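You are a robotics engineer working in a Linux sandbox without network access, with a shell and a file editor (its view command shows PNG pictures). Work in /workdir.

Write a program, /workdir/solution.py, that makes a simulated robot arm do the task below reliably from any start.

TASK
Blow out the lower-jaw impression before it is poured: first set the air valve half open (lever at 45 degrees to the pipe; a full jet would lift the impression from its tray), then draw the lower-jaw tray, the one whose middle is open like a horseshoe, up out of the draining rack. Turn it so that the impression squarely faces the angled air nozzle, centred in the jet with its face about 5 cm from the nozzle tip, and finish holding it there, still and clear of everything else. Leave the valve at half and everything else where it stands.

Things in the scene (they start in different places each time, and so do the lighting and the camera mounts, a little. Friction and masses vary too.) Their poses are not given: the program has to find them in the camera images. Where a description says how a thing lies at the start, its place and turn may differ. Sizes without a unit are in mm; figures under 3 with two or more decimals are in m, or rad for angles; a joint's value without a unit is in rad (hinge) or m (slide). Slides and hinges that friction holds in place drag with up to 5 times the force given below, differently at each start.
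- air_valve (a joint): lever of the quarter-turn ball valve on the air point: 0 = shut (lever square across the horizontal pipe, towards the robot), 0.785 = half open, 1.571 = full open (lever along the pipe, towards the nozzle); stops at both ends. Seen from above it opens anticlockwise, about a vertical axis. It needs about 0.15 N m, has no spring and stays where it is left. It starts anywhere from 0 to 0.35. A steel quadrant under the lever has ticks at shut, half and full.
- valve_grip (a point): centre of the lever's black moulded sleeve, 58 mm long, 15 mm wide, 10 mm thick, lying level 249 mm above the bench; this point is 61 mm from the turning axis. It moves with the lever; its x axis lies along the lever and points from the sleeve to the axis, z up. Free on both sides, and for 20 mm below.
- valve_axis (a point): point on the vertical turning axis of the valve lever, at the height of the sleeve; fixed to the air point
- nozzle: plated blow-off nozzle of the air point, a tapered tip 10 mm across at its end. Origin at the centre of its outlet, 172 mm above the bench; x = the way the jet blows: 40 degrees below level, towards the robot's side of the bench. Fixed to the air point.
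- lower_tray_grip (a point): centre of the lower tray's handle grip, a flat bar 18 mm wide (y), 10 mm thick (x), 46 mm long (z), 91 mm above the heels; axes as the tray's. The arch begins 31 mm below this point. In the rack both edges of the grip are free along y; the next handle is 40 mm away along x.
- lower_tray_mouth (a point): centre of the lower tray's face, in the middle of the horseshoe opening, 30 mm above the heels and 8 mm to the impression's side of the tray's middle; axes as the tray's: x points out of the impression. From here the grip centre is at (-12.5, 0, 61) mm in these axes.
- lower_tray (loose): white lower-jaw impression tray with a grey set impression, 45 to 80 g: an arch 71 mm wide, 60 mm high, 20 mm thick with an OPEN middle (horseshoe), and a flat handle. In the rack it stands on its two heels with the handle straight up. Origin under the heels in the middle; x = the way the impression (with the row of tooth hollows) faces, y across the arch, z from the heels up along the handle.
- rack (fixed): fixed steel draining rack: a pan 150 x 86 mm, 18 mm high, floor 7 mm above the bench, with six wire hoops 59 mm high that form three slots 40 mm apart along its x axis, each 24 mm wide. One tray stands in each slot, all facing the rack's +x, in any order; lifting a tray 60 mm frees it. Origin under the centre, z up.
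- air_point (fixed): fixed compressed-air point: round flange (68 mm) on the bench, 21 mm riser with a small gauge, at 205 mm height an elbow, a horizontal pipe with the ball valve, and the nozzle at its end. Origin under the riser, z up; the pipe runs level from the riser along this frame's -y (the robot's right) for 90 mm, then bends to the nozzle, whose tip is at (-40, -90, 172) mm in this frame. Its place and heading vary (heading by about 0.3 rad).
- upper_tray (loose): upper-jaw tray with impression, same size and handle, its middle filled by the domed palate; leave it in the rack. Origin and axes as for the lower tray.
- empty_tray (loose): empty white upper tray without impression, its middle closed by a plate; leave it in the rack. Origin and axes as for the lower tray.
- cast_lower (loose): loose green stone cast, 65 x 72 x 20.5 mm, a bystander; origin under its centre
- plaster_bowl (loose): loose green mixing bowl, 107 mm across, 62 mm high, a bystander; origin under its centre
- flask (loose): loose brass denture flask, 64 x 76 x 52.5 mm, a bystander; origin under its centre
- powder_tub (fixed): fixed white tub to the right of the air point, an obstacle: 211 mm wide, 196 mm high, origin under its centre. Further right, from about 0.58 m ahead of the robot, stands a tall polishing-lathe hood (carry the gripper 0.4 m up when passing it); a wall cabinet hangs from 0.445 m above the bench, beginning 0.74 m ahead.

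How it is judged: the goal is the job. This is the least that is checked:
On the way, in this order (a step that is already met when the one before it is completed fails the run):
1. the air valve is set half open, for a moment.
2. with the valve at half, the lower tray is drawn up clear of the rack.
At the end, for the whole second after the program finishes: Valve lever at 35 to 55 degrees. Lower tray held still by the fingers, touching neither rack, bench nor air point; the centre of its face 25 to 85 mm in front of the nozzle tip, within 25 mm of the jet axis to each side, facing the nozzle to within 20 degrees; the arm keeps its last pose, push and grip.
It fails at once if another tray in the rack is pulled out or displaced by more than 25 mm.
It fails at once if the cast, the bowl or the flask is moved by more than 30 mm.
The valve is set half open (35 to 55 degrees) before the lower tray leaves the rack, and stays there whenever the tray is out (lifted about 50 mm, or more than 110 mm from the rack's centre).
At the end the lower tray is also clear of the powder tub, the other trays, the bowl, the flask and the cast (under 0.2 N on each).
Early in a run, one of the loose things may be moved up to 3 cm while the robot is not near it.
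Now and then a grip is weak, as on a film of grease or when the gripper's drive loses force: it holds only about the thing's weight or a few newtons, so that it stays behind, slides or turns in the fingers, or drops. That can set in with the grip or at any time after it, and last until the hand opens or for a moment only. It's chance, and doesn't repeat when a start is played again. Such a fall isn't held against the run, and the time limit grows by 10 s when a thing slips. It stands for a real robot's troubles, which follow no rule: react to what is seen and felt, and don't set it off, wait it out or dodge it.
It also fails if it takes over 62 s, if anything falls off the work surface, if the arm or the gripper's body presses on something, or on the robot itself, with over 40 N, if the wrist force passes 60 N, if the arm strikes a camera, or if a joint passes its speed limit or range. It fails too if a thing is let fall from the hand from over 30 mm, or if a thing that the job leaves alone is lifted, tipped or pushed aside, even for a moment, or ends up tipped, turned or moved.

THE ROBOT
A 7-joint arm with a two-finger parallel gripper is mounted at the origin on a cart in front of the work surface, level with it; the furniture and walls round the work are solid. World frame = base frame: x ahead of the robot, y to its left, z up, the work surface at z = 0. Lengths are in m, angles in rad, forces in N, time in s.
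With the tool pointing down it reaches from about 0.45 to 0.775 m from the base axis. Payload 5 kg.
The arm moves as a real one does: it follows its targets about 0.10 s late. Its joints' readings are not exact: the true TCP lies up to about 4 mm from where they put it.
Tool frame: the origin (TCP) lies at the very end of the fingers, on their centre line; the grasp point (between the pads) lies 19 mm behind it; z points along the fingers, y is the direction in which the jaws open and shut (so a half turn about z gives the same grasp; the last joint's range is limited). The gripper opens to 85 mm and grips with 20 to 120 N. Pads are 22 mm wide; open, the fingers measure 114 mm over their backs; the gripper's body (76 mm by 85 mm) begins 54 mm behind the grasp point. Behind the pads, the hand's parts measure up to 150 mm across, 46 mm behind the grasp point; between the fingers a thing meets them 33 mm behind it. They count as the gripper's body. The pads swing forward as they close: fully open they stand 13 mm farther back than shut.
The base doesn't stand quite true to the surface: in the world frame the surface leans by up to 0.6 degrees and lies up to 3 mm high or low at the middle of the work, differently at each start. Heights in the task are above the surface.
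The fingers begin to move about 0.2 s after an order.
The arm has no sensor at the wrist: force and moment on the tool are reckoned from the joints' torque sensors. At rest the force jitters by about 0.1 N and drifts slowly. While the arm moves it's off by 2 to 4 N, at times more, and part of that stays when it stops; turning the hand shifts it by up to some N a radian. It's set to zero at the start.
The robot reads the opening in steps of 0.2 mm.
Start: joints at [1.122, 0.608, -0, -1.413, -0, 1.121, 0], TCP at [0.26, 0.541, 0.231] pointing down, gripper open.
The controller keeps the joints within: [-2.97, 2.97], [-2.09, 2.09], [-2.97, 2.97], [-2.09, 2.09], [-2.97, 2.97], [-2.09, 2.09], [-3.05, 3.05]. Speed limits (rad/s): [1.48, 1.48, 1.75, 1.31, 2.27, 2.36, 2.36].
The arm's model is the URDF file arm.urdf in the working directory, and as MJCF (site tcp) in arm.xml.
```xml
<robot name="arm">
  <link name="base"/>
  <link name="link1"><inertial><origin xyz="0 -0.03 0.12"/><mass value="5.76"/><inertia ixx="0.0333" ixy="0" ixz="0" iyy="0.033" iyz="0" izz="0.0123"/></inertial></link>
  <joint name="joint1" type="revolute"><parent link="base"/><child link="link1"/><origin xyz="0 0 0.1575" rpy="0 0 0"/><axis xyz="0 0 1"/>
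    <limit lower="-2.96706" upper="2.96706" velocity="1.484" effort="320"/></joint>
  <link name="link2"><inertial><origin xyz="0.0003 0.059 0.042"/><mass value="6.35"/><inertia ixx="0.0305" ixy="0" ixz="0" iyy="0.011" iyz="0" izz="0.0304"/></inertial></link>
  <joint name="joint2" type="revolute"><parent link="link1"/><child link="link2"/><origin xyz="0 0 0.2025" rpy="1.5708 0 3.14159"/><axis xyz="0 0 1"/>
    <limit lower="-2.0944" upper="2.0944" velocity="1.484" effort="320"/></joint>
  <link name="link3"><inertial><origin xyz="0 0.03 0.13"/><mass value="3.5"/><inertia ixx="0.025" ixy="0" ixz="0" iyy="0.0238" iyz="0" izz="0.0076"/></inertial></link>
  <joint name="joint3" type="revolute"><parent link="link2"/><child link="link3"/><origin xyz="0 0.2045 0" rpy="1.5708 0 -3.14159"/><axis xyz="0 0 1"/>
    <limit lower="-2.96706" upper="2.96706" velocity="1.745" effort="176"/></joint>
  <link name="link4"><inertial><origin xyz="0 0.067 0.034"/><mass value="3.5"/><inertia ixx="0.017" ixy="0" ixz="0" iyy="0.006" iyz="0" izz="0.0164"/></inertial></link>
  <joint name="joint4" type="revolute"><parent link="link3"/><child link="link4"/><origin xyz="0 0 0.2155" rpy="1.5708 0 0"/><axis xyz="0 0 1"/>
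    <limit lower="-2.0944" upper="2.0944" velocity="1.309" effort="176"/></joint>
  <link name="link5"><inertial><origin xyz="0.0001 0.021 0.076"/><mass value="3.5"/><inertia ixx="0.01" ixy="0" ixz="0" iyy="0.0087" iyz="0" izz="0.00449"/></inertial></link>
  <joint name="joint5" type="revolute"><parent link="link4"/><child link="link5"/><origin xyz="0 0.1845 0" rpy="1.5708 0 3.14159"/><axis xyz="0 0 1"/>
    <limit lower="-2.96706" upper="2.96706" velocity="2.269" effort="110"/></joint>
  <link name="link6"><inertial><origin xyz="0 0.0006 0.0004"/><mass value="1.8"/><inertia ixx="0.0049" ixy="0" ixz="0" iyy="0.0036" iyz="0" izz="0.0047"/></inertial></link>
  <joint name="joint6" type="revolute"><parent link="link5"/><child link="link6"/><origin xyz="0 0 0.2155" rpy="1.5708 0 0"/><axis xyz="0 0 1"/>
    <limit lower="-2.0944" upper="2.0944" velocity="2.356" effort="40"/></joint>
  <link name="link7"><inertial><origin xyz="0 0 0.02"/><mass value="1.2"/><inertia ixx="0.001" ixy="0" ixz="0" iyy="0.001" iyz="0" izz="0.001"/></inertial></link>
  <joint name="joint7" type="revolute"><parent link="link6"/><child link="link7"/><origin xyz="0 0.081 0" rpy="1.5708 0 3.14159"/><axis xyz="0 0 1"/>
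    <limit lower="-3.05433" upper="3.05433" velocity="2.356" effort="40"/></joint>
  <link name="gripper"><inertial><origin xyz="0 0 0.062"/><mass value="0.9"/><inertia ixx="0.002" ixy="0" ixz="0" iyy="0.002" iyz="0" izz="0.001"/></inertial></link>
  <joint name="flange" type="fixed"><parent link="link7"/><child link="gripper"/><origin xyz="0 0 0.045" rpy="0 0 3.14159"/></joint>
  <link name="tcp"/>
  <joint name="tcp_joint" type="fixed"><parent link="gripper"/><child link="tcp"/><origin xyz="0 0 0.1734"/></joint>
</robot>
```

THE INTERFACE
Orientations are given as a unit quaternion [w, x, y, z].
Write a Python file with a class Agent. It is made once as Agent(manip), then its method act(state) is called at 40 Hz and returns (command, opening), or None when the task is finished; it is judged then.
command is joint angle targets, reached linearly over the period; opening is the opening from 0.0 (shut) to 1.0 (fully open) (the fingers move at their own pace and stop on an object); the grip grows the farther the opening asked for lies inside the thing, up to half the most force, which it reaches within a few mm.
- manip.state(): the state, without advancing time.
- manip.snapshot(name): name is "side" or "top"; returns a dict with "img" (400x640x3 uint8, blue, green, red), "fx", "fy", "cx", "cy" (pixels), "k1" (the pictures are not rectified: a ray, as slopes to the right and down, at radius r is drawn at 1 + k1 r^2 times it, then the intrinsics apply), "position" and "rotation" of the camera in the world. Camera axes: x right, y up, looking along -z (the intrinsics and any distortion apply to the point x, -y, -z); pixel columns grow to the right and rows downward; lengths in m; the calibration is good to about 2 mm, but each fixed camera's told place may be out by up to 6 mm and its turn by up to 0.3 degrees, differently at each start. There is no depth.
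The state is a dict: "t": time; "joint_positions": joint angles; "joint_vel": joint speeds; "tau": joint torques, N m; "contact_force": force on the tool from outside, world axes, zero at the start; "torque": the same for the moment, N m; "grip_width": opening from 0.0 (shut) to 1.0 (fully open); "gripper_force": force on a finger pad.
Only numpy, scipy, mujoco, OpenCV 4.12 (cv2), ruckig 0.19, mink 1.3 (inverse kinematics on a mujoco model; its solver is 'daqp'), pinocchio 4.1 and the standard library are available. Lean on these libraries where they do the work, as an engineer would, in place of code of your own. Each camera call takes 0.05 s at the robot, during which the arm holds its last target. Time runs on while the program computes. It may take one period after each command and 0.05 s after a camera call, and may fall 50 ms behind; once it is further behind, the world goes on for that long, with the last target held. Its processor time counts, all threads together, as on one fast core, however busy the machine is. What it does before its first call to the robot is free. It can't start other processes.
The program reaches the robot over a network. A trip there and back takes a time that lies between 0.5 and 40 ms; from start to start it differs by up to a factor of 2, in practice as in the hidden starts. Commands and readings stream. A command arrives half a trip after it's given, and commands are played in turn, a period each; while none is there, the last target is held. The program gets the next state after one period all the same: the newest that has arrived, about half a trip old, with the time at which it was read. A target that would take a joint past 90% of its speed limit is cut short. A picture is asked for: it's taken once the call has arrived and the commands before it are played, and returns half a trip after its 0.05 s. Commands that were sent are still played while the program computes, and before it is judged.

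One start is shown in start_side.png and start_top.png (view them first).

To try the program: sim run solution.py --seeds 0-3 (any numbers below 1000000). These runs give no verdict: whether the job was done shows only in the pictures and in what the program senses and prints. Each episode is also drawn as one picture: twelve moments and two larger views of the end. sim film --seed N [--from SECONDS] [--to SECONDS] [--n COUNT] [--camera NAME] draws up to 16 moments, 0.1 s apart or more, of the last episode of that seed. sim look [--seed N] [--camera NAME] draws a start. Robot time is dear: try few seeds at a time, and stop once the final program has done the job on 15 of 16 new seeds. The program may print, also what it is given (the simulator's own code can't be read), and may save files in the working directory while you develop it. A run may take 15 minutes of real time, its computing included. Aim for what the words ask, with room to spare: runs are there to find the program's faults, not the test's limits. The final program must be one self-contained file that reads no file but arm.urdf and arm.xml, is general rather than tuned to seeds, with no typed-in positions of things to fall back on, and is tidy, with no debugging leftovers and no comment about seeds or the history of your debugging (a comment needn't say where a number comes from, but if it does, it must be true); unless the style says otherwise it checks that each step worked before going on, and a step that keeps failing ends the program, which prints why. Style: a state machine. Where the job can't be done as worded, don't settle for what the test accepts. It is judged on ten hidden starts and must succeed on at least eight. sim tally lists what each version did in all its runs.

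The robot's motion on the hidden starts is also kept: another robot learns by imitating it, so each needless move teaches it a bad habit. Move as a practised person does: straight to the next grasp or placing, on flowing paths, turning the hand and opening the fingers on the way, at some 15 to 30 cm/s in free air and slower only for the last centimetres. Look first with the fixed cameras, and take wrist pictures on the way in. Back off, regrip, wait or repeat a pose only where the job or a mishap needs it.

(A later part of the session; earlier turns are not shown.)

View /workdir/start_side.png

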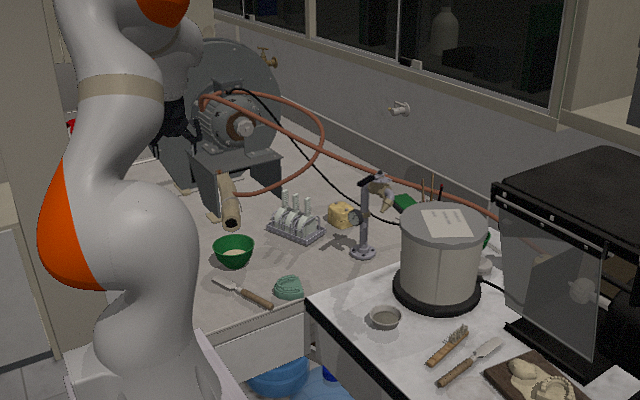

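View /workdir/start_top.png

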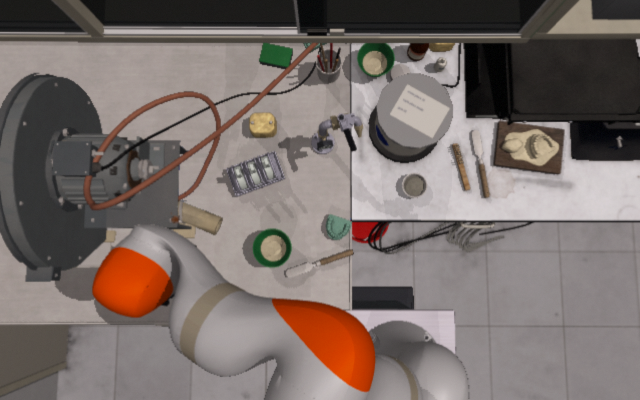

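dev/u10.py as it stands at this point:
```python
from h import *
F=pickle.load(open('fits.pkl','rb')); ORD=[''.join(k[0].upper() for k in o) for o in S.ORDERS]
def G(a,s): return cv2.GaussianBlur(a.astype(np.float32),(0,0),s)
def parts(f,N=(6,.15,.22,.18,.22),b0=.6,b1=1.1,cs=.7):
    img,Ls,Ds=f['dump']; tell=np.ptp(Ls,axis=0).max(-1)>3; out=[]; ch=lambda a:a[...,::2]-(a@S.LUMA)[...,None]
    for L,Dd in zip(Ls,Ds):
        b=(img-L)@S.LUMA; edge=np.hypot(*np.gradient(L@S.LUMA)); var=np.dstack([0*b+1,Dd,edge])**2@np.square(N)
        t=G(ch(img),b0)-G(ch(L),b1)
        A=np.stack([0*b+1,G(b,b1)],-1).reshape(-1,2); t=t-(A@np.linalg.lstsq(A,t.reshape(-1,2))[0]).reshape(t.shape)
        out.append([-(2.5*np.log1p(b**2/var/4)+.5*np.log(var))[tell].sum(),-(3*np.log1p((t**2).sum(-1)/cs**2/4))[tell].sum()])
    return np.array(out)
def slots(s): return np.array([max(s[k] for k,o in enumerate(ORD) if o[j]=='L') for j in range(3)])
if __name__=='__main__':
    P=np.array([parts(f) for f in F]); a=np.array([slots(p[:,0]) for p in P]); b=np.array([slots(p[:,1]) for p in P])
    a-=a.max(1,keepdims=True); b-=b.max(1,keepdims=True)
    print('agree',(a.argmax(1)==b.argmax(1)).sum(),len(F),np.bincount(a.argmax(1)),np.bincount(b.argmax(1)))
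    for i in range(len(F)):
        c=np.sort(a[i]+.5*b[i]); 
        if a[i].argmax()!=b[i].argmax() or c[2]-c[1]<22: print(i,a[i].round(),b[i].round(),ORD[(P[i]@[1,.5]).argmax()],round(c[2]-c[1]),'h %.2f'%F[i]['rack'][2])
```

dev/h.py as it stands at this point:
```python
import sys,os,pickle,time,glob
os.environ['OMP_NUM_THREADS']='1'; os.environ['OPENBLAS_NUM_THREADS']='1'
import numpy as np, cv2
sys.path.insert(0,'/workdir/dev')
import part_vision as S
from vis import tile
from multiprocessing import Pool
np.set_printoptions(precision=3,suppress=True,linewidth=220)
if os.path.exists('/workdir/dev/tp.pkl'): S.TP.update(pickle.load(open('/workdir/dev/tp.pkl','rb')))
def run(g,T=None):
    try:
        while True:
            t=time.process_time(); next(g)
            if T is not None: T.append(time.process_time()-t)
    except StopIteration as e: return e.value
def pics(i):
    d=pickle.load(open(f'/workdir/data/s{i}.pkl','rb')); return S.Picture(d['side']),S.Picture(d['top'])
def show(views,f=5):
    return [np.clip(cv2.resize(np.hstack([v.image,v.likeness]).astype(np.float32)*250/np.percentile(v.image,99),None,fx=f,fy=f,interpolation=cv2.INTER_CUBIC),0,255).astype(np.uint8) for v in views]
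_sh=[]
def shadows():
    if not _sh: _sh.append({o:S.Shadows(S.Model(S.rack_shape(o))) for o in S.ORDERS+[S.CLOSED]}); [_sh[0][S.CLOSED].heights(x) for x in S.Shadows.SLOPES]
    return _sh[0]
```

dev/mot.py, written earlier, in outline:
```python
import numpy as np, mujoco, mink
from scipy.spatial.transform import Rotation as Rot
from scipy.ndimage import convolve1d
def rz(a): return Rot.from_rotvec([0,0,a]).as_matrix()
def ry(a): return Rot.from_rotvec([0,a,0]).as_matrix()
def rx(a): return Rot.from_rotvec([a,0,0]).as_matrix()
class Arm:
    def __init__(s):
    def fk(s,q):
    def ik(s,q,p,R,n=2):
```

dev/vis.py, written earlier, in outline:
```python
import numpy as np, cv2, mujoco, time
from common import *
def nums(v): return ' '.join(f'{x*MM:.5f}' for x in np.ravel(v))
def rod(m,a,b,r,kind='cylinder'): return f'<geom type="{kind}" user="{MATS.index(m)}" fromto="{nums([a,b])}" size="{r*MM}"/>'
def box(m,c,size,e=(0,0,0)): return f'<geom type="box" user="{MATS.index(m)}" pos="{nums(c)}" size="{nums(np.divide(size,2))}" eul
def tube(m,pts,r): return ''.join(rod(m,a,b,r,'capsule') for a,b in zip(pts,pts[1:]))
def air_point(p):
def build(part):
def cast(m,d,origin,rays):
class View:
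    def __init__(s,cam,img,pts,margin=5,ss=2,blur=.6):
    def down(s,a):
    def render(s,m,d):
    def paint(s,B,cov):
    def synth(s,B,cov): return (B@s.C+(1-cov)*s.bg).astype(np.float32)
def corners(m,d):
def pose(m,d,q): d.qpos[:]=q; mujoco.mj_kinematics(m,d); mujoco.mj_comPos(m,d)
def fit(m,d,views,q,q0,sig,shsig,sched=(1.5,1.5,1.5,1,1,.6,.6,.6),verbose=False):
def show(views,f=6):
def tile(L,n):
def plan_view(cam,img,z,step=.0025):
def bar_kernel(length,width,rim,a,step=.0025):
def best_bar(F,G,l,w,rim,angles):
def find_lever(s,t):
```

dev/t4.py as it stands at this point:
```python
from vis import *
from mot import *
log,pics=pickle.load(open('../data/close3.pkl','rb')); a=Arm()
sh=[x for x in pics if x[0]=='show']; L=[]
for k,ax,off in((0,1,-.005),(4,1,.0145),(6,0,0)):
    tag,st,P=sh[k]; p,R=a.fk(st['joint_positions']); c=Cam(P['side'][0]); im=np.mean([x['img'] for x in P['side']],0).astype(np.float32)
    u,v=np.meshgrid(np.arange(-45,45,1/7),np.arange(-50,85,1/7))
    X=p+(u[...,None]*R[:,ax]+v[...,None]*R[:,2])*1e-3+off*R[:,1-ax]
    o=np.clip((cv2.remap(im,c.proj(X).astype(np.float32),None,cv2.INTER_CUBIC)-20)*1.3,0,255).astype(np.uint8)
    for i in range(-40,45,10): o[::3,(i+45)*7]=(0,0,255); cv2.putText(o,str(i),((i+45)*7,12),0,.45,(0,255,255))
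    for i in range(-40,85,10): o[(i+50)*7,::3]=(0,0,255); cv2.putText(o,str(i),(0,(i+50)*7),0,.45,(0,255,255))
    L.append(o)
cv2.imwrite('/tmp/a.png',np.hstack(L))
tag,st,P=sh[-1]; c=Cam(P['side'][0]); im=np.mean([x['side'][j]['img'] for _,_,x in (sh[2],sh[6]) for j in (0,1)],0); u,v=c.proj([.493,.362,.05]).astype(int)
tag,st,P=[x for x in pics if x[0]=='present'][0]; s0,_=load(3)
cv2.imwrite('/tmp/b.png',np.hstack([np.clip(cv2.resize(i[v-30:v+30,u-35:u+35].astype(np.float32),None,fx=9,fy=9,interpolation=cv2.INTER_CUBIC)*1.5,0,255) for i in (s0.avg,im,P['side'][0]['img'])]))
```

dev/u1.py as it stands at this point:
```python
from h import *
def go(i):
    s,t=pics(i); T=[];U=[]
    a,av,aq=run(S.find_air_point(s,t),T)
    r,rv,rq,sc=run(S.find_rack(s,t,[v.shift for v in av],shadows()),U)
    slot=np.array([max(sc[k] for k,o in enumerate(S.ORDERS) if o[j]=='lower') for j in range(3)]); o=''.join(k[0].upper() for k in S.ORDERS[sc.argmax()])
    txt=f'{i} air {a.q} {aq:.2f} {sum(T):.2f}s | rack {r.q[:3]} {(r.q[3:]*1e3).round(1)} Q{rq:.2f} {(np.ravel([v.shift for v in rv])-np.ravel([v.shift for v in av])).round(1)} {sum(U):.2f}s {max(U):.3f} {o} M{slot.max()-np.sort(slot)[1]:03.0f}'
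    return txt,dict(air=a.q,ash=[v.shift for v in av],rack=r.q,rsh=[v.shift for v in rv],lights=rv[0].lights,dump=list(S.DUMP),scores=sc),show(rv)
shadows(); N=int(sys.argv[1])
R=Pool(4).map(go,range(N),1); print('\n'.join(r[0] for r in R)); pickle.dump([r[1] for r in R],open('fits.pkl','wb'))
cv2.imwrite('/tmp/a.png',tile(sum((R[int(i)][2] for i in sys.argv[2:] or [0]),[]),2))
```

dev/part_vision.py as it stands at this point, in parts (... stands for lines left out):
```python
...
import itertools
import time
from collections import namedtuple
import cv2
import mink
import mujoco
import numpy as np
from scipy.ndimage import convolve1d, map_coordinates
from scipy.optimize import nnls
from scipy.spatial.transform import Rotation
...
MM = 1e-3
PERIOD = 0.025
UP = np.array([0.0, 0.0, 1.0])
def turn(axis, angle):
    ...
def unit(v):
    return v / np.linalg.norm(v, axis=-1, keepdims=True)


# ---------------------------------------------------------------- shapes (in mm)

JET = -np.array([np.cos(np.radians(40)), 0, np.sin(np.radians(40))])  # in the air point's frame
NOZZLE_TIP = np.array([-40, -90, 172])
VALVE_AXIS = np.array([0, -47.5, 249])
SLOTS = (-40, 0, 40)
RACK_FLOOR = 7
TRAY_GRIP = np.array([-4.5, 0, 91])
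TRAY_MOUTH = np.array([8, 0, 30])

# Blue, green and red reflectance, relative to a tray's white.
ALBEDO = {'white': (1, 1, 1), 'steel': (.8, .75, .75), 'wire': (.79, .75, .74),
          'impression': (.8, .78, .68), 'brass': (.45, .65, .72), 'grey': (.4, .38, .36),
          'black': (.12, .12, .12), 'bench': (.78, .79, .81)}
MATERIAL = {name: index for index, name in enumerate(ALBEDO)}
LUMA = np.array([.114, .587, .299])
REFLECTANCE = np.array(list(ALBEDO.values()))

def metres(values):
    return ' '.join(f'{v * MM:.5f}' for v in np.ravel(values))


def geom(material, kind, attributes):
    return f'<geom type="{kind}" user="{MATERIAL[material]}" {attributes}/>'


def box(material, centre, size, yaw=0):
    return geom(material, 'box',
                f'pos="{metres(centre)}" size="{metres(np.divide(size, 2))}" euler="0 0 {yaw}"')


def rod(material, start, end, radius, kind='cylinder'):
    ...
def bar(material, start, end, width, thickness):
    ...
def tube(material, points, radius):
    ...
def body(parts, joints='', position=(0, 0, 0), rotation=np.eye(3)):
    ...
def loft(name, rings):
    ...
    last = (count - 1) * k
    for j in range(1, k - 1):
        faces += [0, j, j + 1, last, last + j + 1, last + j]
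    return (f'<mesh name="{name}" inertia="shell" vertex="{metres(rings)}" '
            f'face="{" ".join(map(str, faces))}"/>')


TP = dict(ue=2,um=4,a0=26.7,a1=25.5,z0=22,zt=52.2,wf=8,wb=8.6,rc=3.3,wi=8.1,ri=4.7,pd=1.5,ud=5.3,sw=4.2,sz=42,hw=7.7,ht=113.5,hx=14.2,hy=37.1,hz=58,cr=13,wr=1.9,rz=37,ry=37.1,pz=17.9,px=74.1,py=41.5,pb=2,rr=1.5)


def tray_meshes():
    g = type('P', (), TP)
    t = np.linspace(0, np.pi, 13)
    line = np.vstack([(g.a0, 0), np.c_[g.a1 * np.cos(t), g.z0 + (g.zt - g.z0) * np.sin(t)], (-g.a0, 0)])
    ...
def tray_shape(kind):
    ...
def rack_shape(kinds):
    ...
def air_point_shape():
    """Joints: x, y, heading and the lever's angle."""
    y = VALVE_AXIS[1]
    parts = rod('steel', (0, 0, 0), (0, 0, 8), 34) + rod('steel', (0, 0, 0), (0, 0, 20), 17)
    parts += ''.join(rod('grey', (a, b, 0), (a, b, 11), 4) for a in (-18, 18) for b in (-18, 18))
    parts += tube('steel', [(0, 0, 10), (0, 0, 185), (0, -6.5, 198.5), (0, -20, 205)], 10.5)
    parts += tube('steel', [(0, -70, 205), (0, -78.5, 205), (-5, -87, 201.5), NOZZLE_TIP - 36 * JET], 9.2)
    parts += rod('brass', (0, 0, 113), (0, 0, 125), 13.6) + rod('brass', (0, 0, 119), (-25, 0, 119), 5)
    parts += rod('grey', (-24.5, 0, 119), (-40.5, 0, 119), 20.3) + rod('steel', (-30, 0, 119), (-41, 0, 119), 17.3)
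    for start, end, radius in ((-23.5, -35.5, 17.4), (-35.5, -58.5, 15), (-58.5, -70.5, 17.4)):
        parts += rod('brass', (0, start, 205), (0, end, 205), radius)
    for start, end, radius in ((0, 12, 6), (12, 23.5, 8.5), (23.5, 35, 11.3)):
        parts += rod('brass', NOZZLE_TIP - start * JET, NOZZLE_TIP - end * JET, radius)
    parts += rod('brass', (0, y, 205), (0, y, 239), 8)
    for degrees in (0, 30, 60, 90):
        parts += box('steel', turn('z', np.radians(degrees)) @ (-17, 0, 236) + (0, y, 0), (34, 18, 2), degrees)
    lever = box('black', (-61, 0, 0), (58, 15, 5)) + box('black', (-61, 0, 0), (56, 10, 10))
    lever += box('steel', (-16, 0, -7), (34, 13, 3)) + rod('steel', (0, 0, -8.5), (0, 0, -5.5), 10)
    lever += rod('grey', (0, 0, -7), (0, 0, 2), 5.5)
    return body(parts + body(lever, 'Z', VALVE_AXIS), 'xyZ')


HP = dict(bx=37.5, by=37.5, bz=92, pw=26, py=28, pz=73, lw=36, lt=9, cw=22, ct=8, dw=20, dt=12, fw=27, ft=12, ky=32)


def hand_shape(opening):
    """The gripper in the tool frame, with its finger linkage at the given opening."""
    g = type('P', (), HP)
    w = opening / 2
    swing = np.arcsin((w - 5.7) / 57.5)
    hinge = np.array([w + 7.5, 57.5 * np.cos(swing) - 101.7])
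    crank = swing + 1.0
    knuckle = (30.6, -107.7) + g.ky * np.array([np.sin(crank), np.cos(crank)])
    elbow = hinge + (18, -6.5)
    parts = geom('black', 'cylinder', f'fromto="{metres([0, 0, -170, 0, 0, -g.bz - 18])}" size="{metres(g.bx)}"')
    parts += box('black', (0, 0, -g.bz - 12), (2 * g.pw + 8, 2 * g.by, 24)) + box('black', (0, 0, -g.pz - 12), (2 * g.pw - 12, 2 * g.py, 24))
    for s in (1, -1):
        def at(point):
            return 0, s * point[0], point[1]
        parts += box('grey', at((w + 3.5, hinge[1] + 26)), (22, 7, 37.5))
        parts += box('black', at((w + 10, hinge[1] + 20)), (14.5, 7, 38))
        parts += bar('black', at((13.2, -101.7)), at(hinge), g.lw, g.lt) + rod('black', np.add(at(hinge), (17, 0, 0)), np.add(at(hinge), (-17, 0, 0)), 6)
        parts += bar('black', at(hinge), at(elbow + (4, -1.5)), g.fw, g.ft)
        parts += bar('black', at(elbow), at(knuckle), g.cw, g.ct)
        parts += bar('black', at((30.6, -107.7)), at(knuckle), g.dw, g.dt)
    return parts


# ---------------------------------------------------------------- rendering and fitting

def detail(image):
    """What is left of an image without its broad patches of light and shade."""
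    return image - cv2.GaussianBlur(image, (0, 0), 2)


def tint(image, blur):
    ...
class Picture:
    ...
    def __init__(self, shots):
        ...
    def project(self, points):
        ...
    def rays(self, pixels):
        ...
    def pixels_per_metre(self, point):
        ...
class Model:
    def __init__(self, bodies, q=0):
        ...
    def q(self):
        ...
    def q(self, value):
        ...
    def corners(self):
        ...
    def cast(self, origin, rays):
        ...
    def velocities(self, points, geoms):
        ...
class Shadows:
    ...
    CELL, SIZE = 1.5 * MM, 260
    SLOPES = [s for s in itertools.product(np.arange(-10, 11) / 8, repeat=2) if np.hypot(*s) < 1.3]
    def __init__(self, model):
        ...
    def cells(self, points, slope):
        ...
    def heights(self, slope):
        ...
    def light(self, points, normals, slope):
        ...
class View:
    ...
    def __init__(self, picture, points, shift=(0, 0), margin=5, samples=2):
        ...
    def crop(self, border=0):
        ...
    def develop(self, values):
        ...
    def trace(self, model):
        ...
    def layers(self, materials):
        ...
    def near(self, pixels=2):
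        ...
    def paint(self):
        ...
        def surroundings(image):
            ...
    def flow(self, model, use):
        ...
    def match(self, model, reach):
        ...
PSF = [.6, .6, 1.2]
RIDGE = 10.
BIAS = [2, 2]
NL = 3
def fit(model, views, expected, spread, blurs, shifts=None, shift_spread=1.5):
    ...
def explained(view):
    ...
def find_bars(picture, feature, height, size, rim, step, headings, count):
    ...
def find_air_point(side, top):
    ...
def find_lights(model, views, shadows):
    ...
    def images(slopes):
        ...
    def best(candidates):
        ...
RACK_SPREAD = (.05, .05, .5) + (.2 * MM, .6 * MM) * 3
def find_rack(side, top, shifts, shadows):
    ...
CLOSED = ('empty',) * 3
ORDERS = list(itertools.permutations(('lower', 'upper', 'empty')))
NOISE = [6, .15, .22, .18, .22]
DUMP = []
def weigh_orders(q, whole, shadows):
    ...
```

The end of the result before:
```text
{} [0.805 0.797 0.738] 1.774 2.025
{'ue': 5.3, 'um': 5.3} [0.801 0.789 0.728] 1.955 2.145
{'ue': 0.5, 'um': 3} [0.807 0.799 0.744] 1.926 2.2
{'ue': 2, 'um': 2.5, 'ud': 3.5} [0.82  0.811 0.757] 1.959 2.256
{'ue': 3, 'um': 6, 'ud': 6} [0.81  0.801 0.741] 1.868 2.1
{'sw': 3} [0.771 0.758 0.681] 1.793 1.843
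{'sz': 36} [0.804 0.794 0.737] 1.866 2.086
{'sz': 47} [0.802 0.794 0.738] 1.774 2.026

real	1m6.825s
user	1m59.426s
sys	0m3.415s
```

```bash
cd /workdir/dev; sed -i "s/'impression': (.8, .78, .68)/'impression': (.79, .78, .715)/; s/sw=4.2,sz=42/sw=3.6,sz=45/" part_vision.py; cp /tmp/o.txt /tmp/o_old.txt; python u1.py 165 > /tmp/o.txt; grep -E 'Q0\.([0-3][0-9])|M0[0-3]' /tmp/o.txt; python u10.py; paste <(awk '{print $1,$(NF-1)}' /tmp/o_old.txt) <(awk '{print $(NF-1)}' /tmp/o.txt) | awk '$2!=$3' | tr '\n' ';'; awk '{print $(NF-1)}' /tmp/o.txt | sort | uniq -c
cat > u13.py <<'E'
from h import *
from mot import Arm
log,P=pickle.load(open('../data/close3.pkl','rb')); a=Arm(); L=[]
for k,(tag,st,sn) in enumerate(P):
    if k not in(0,2,3,5,7,8,9,10,11): continue
    p,R=a.fk(st['joint_positions']); w=st['grip_width']*85
    for n in sn:
        if n=='top' and tag!='present': continue
        pic=S.Picture(sn[n]); m=S.Model(S.body(S.hand_shape(w),'',p*1e3,R)); v=S.View(pic,m.corners(),margin=6,samples=1 if tag=='show' else 2)
        q=run(S.fit(m,[v],[],[],(1.5,1.5,1,1,.7,.7,.7),shift_spread=9)); print(k,tag,n,round(q,2),v.shift); L+=show([v],1.1 if tag=='show' else 3.5)
cv2.imwrite('/tmp/a.png',tile(L,3))
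E
python u13.py
```

View /tmp/a.png

```text
30 air [ 0.648  0.264 -0.08   0.21 ] 0.46 0.67s | rack [0.501 0.385 1.967] [ 0.4 -1.2  0.3  0.9 -0.1 -0.7] Q0.54 [-0.1  0.3 -0.  -0.2] 2.59s 0.030 ELU M016
56 air [0.629 0.229 0.007 0.184] 0.50 0.66s | rack [0.528 0.366 2.03 ] [ 0.2 -1.3 -0.3 -0.8 -0.1 -0.2] Q0.57 [-0.   0.2 -0.1 -0.1] 2.38s 0.032 UEL M010
74 air [0.593 0.24  0.013 0.134] 0.50 0.68s | rack [0.534 0.389 1.995] [-0.2  0.3 -0.2 -1.   0.5  0.9] Q0.47 [-0.2  0.   0.1 -0.2] 2.37s 0.030 ULE M027
90 air [ 0.555  0.226 -0.006  0.123] 0.48 0.67s | rack [0.511 0.397 1.855] [ 0.  -0.8  1.  -0.6 -0.7 -0.5] Q0.23 [-0.1  0.3 -0.1 -0.2] 2.84s 0.049 UEL M090
132 air [0.671 0.271 0.124 0.079] 0.38 0.66s | rack [0.498 0.404 2.085] [-0.6 -0.9  0.  -1.1 -0.1 -1.1] Q0.35 [-0.2  0.1  0.  -0.2] 2.25s 0.029 UEL M053
159 air [0.584 0.232 0.26  0.263] 0.42 0.87s | rack [0.531 0.392 1.825] [-0.6 -0.3  0.5  0.1 -0.4 -0.5] Q0.60 [-0.2  0.   0.1 -0.2] 2.73s 0.043 UEL M026
agree 161 165 [67 50 48] [66 50 49]
30 [-221.    0.  -12.] [-234.    0.   -9.] ELU 16 h 1.97
48 [  0. -15. -28.] [-176.    0.  -50.] ELU 38 h 2.01
56 [-128.    0.   -8.] [-99. -36.   0.] UEL 10 h 2.03
74 [-37.  -1.   0.] [-93.   0. -55.] ULE 27 h 1.99
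142 [-58.   0. -83.] [-88. -14.   0.] ELU 76 h 2.13
7 LEU	LUE;10 EUL	UEL;21 LUE	LEU;74 LUE	ULE;89 LEU	LUE;101 LEU	LUE;118 LUE	LEU;125 LEU	LUE;130 LEU	LUE;159 EUL	UEL;164 LEU	LUE;     29 ELU
     18 EUL
     31 LEU
     35 LUE
     30 UEL
     22 ULE
0 to valve side 0.44 [-0.358 -1.137]
2 turn side 0.49 [-0.341 -1.533]
3 open side 0.45 [-0.345 -1.675]
5 grip side 0.47 [-0.058 -1.081]
7 lift side 0.45 [ 0.012 -1.196]
8 present side 0.39 [-1.606  0.053]
8 present top 0.22 [2.6   0.734]
9 show side 0.11 [ 1.97  -4.698]
10 show side 0.14 [ 1.86  -3.865]
11 show side 0.26 [ 1.386 -3.087]
```

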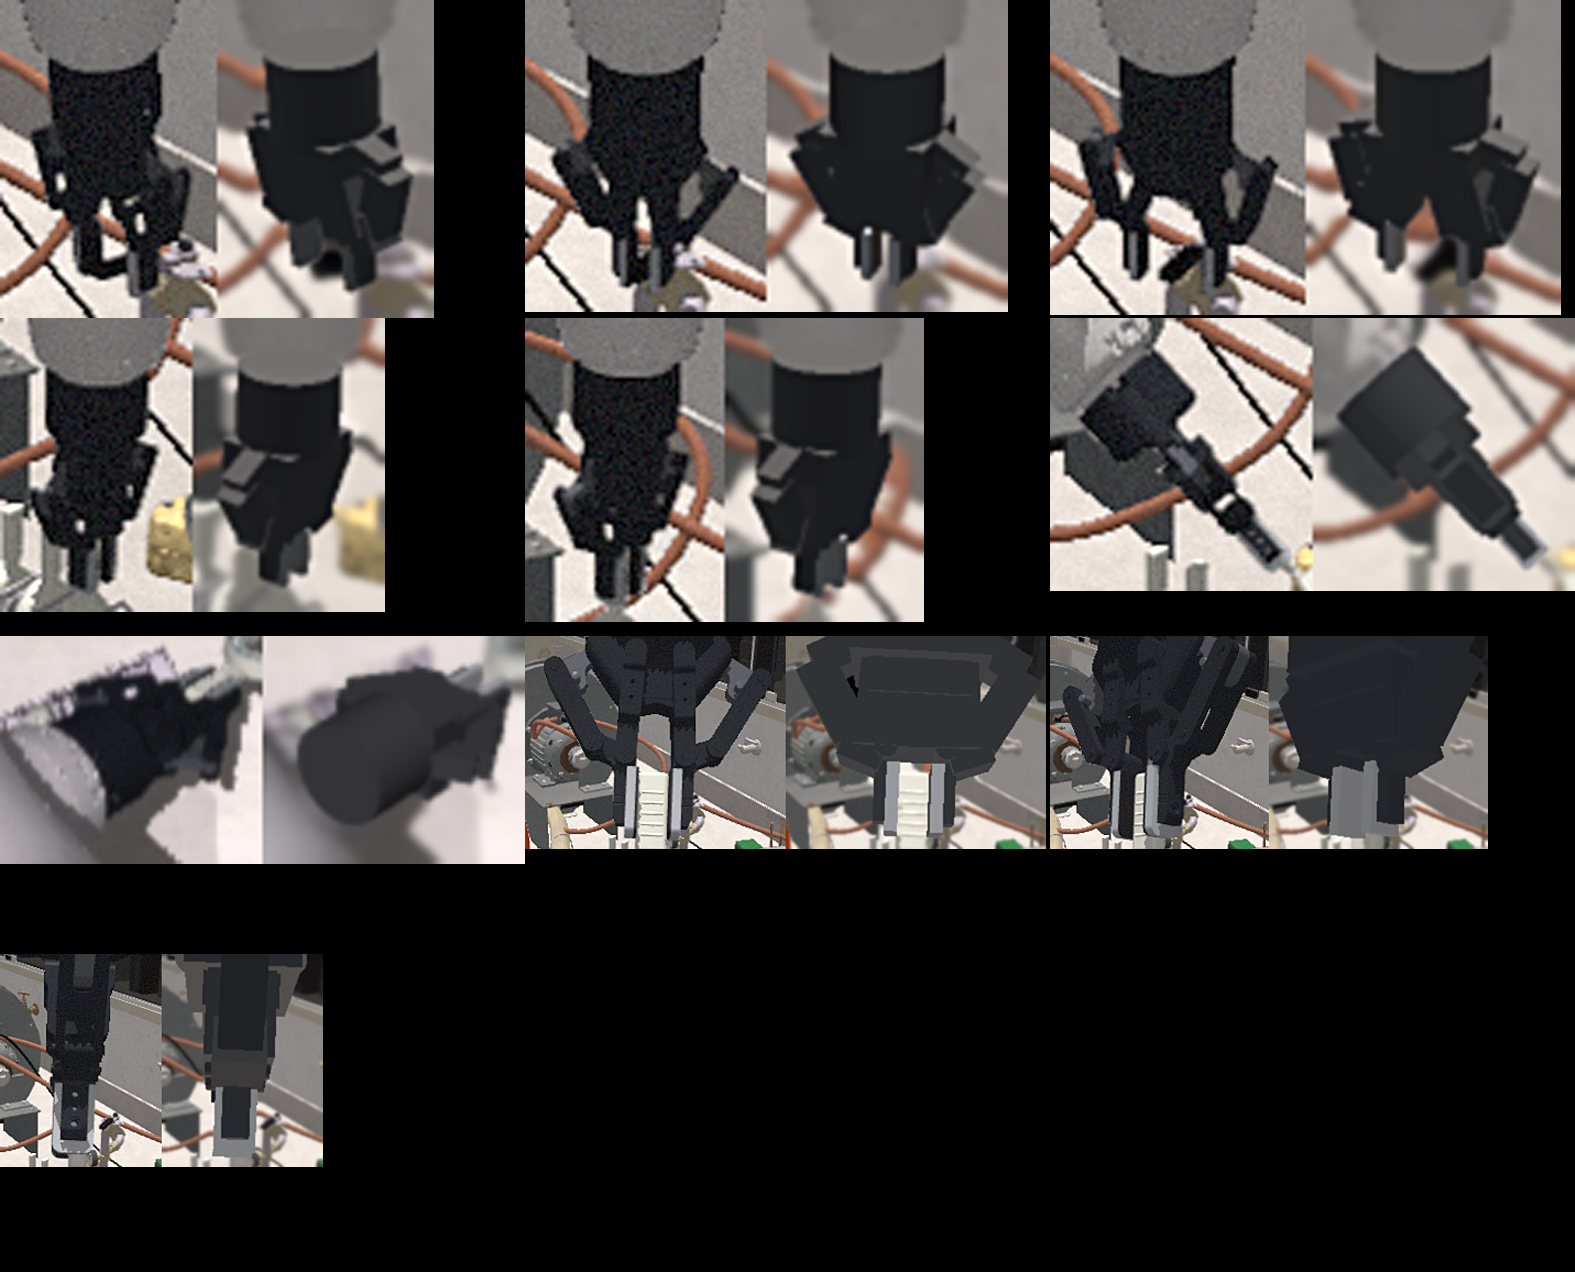

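```bash
cd /workdir/dev; cat > t4.py <<'E'
from vis import *
from mot import *
log,pics=pickle.load(open('../data/close3.pkl','rb')); a=Arm()
sh=[x for x in pics if x[0]=='show']; L=[]
for (tag,st,P),ax in((sh[0],1),(sh[6],0),(pics[3],1)):
    p,R=a.fk(st['joint_positions']); c=Cam(P['side'][0]); im=np.mean([x['img'] for x in P['side']],0).astype(np.float32); f=4
    u,v=np.meshgrid(np.arange(-80,80,1/f),np.arange(-200,10,1/f))
    X=p+(u[...,None]*R[:,ax]+v[...,None]*R[:,2])*1e-3
    o=np.clip(cv2.remap(im,c.proj(X).astype(np.float32),None,cv2.INTER_CUBIC).clip(0)**.6*13,0,255).astype(np.uint8)
    for i in range(-60,80,20): o[::3,(i+80)*f]=(0,0,255); cv2.putText(o,str(i),((i+80)*f,12),0,.45,(0,255,255))
    for i in range(-180,10,20): o[(i+200)*f,::3]=(0,0,255); cv2.putText(o,str(i),(0,(i+200)*f),0,.45,(0,255,255))
    L.append(o)
cv2.imwrite('/tmp/a.png',np.hstack(L))
E
python t4.py
```

View /tmp/a.png

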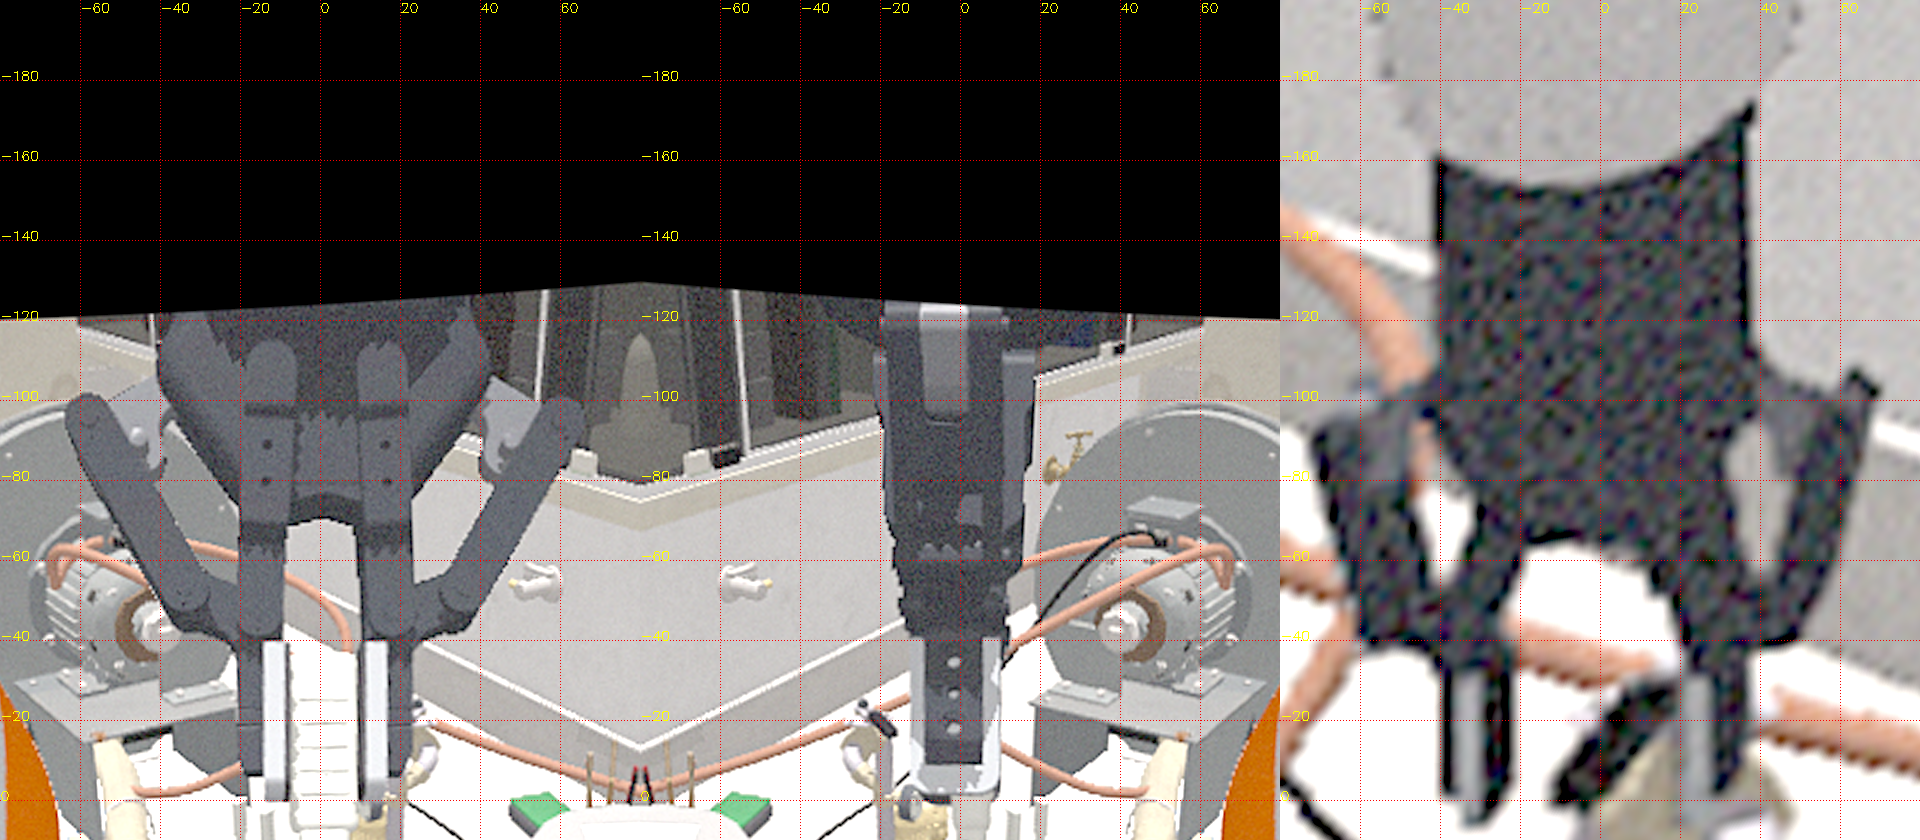

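```bash
cd /workdir/dev; python - <<'E'
s=open('part_vision.py').read()
a=s.index("HP = dict("); b=s.index("# ---------------------------------------------------------------- rendering")
s=s[:a]+'''def hand_shape(opening):
    """The gripper in the tool frame, with its finger linkage at the given opening."""
    half = opening / 2
    swing = np.arcsin((half - 5.7) / 57.5)
    hinge = np.array([0, half + 7.5, 57.5 * np.cos(swing) - 101.7])
    elbow = hinge + (0, 18, -6.5)
    knuckle = np.array([0, 30.6, -107.7]) + 32 * np.array([0, np.sin(swing + 1), np.cos(swing + 1)])
    finger = box('black', hinge + (0, -6.7, 26), (22, 1.6, 37.5)) + box('grey', hinge + (0, -3.5, 26), (22, 5, 37.5))
    finger += box('black', hinge + (0, 2, 20), (14.5, 6, 38)) + rod('black', hinge - (14, 0, 0), hinge + (14, 0, 0), 6)
    finger += link('black', (0, 13.2, -101.7), hinge, 32, 11) + link('black', hinge, elbow + (0, 4, -1.5), 22, 12)
    finger += link('black', elbow, knuckle, 26, 11) + link('grey', (0, 30.6, -107.7), knuckle, 12, 12)
    palm = rod('steel', (0, 0, -185), (0, 0, -170), 44) + rod('black', (0, 0, -170), (0, 0, -114), 37.5)
    palm += ''.join(box('black', (0, 0, z), (28, width, 20)) for z, width in ((-107, 78), (-95, 60), (-83, 42)))
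    return palm + finger + body(finger, rotation=turn('z', np.pi))


'''+s[b:]
a=s.index("def bar("); b=s.index("def tube(")
s=s[:a]+'''def link(material, start, end, width, thickness):
    """A flat bar between two points of the y-z plane; its width lies along x."""
    span = np.subtract(end, start)
    return box(material, start + span / 2, (width, thickness, np.linalg.norm(span)),
               roll=np.degrees(np.arctan2(-span[1], span[2])))


'''+s[b:]
s=s.replace("size, yaw=0):","size, roll=0, yaw=0):").replace('euler="0 0 {yaw}"','euler="{roll} 0 {yaw}"').replace("(34, 18, 2), degrees)","(34, 18, 2), yaw=degrees)").replace("'black': (.12, .12, .12)","'black': (.16, .14, .13)")
open('part_vision.py','w').write(s)
E
python u13.py; python -c "
from h import *
f=pickle.load(open('fits.pkl','rb'))[3]; print(f['air'],f['ash'],f['rack'],f['rsh'])"
```

View /tmp/a.png

```text
0 to valve side 0.54 [-0.455 -0.033]
2 turn side 0.57 [-0.395  1.217]
3 open side 0.62 [-0.587  0.959]
5 grip side 0.57 [-0.051  0.274]
7 lift side 0.57 [-0.181  0.683]
8 present side 0.56 [-0.887  0.652]
8 present top 0.62 [-2.563  2.425]
9 show side 0.29 [ 1.527 -0.616]
10 show side 0.24 [ 1.599 -1.813]
11 show side 0.36 [ 1.504 -1.97 ]
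[ 0.633  0.31  -0.166  0.362] [array([0.172, 0.957]), array([-0.431, -0.05 ])] [ 0.494  0.365  1.964 -0.     0.001 -0.001  0.     0.    -0.001] [array([0.192, 1.252]), array([-0.576, -0.098])]
```

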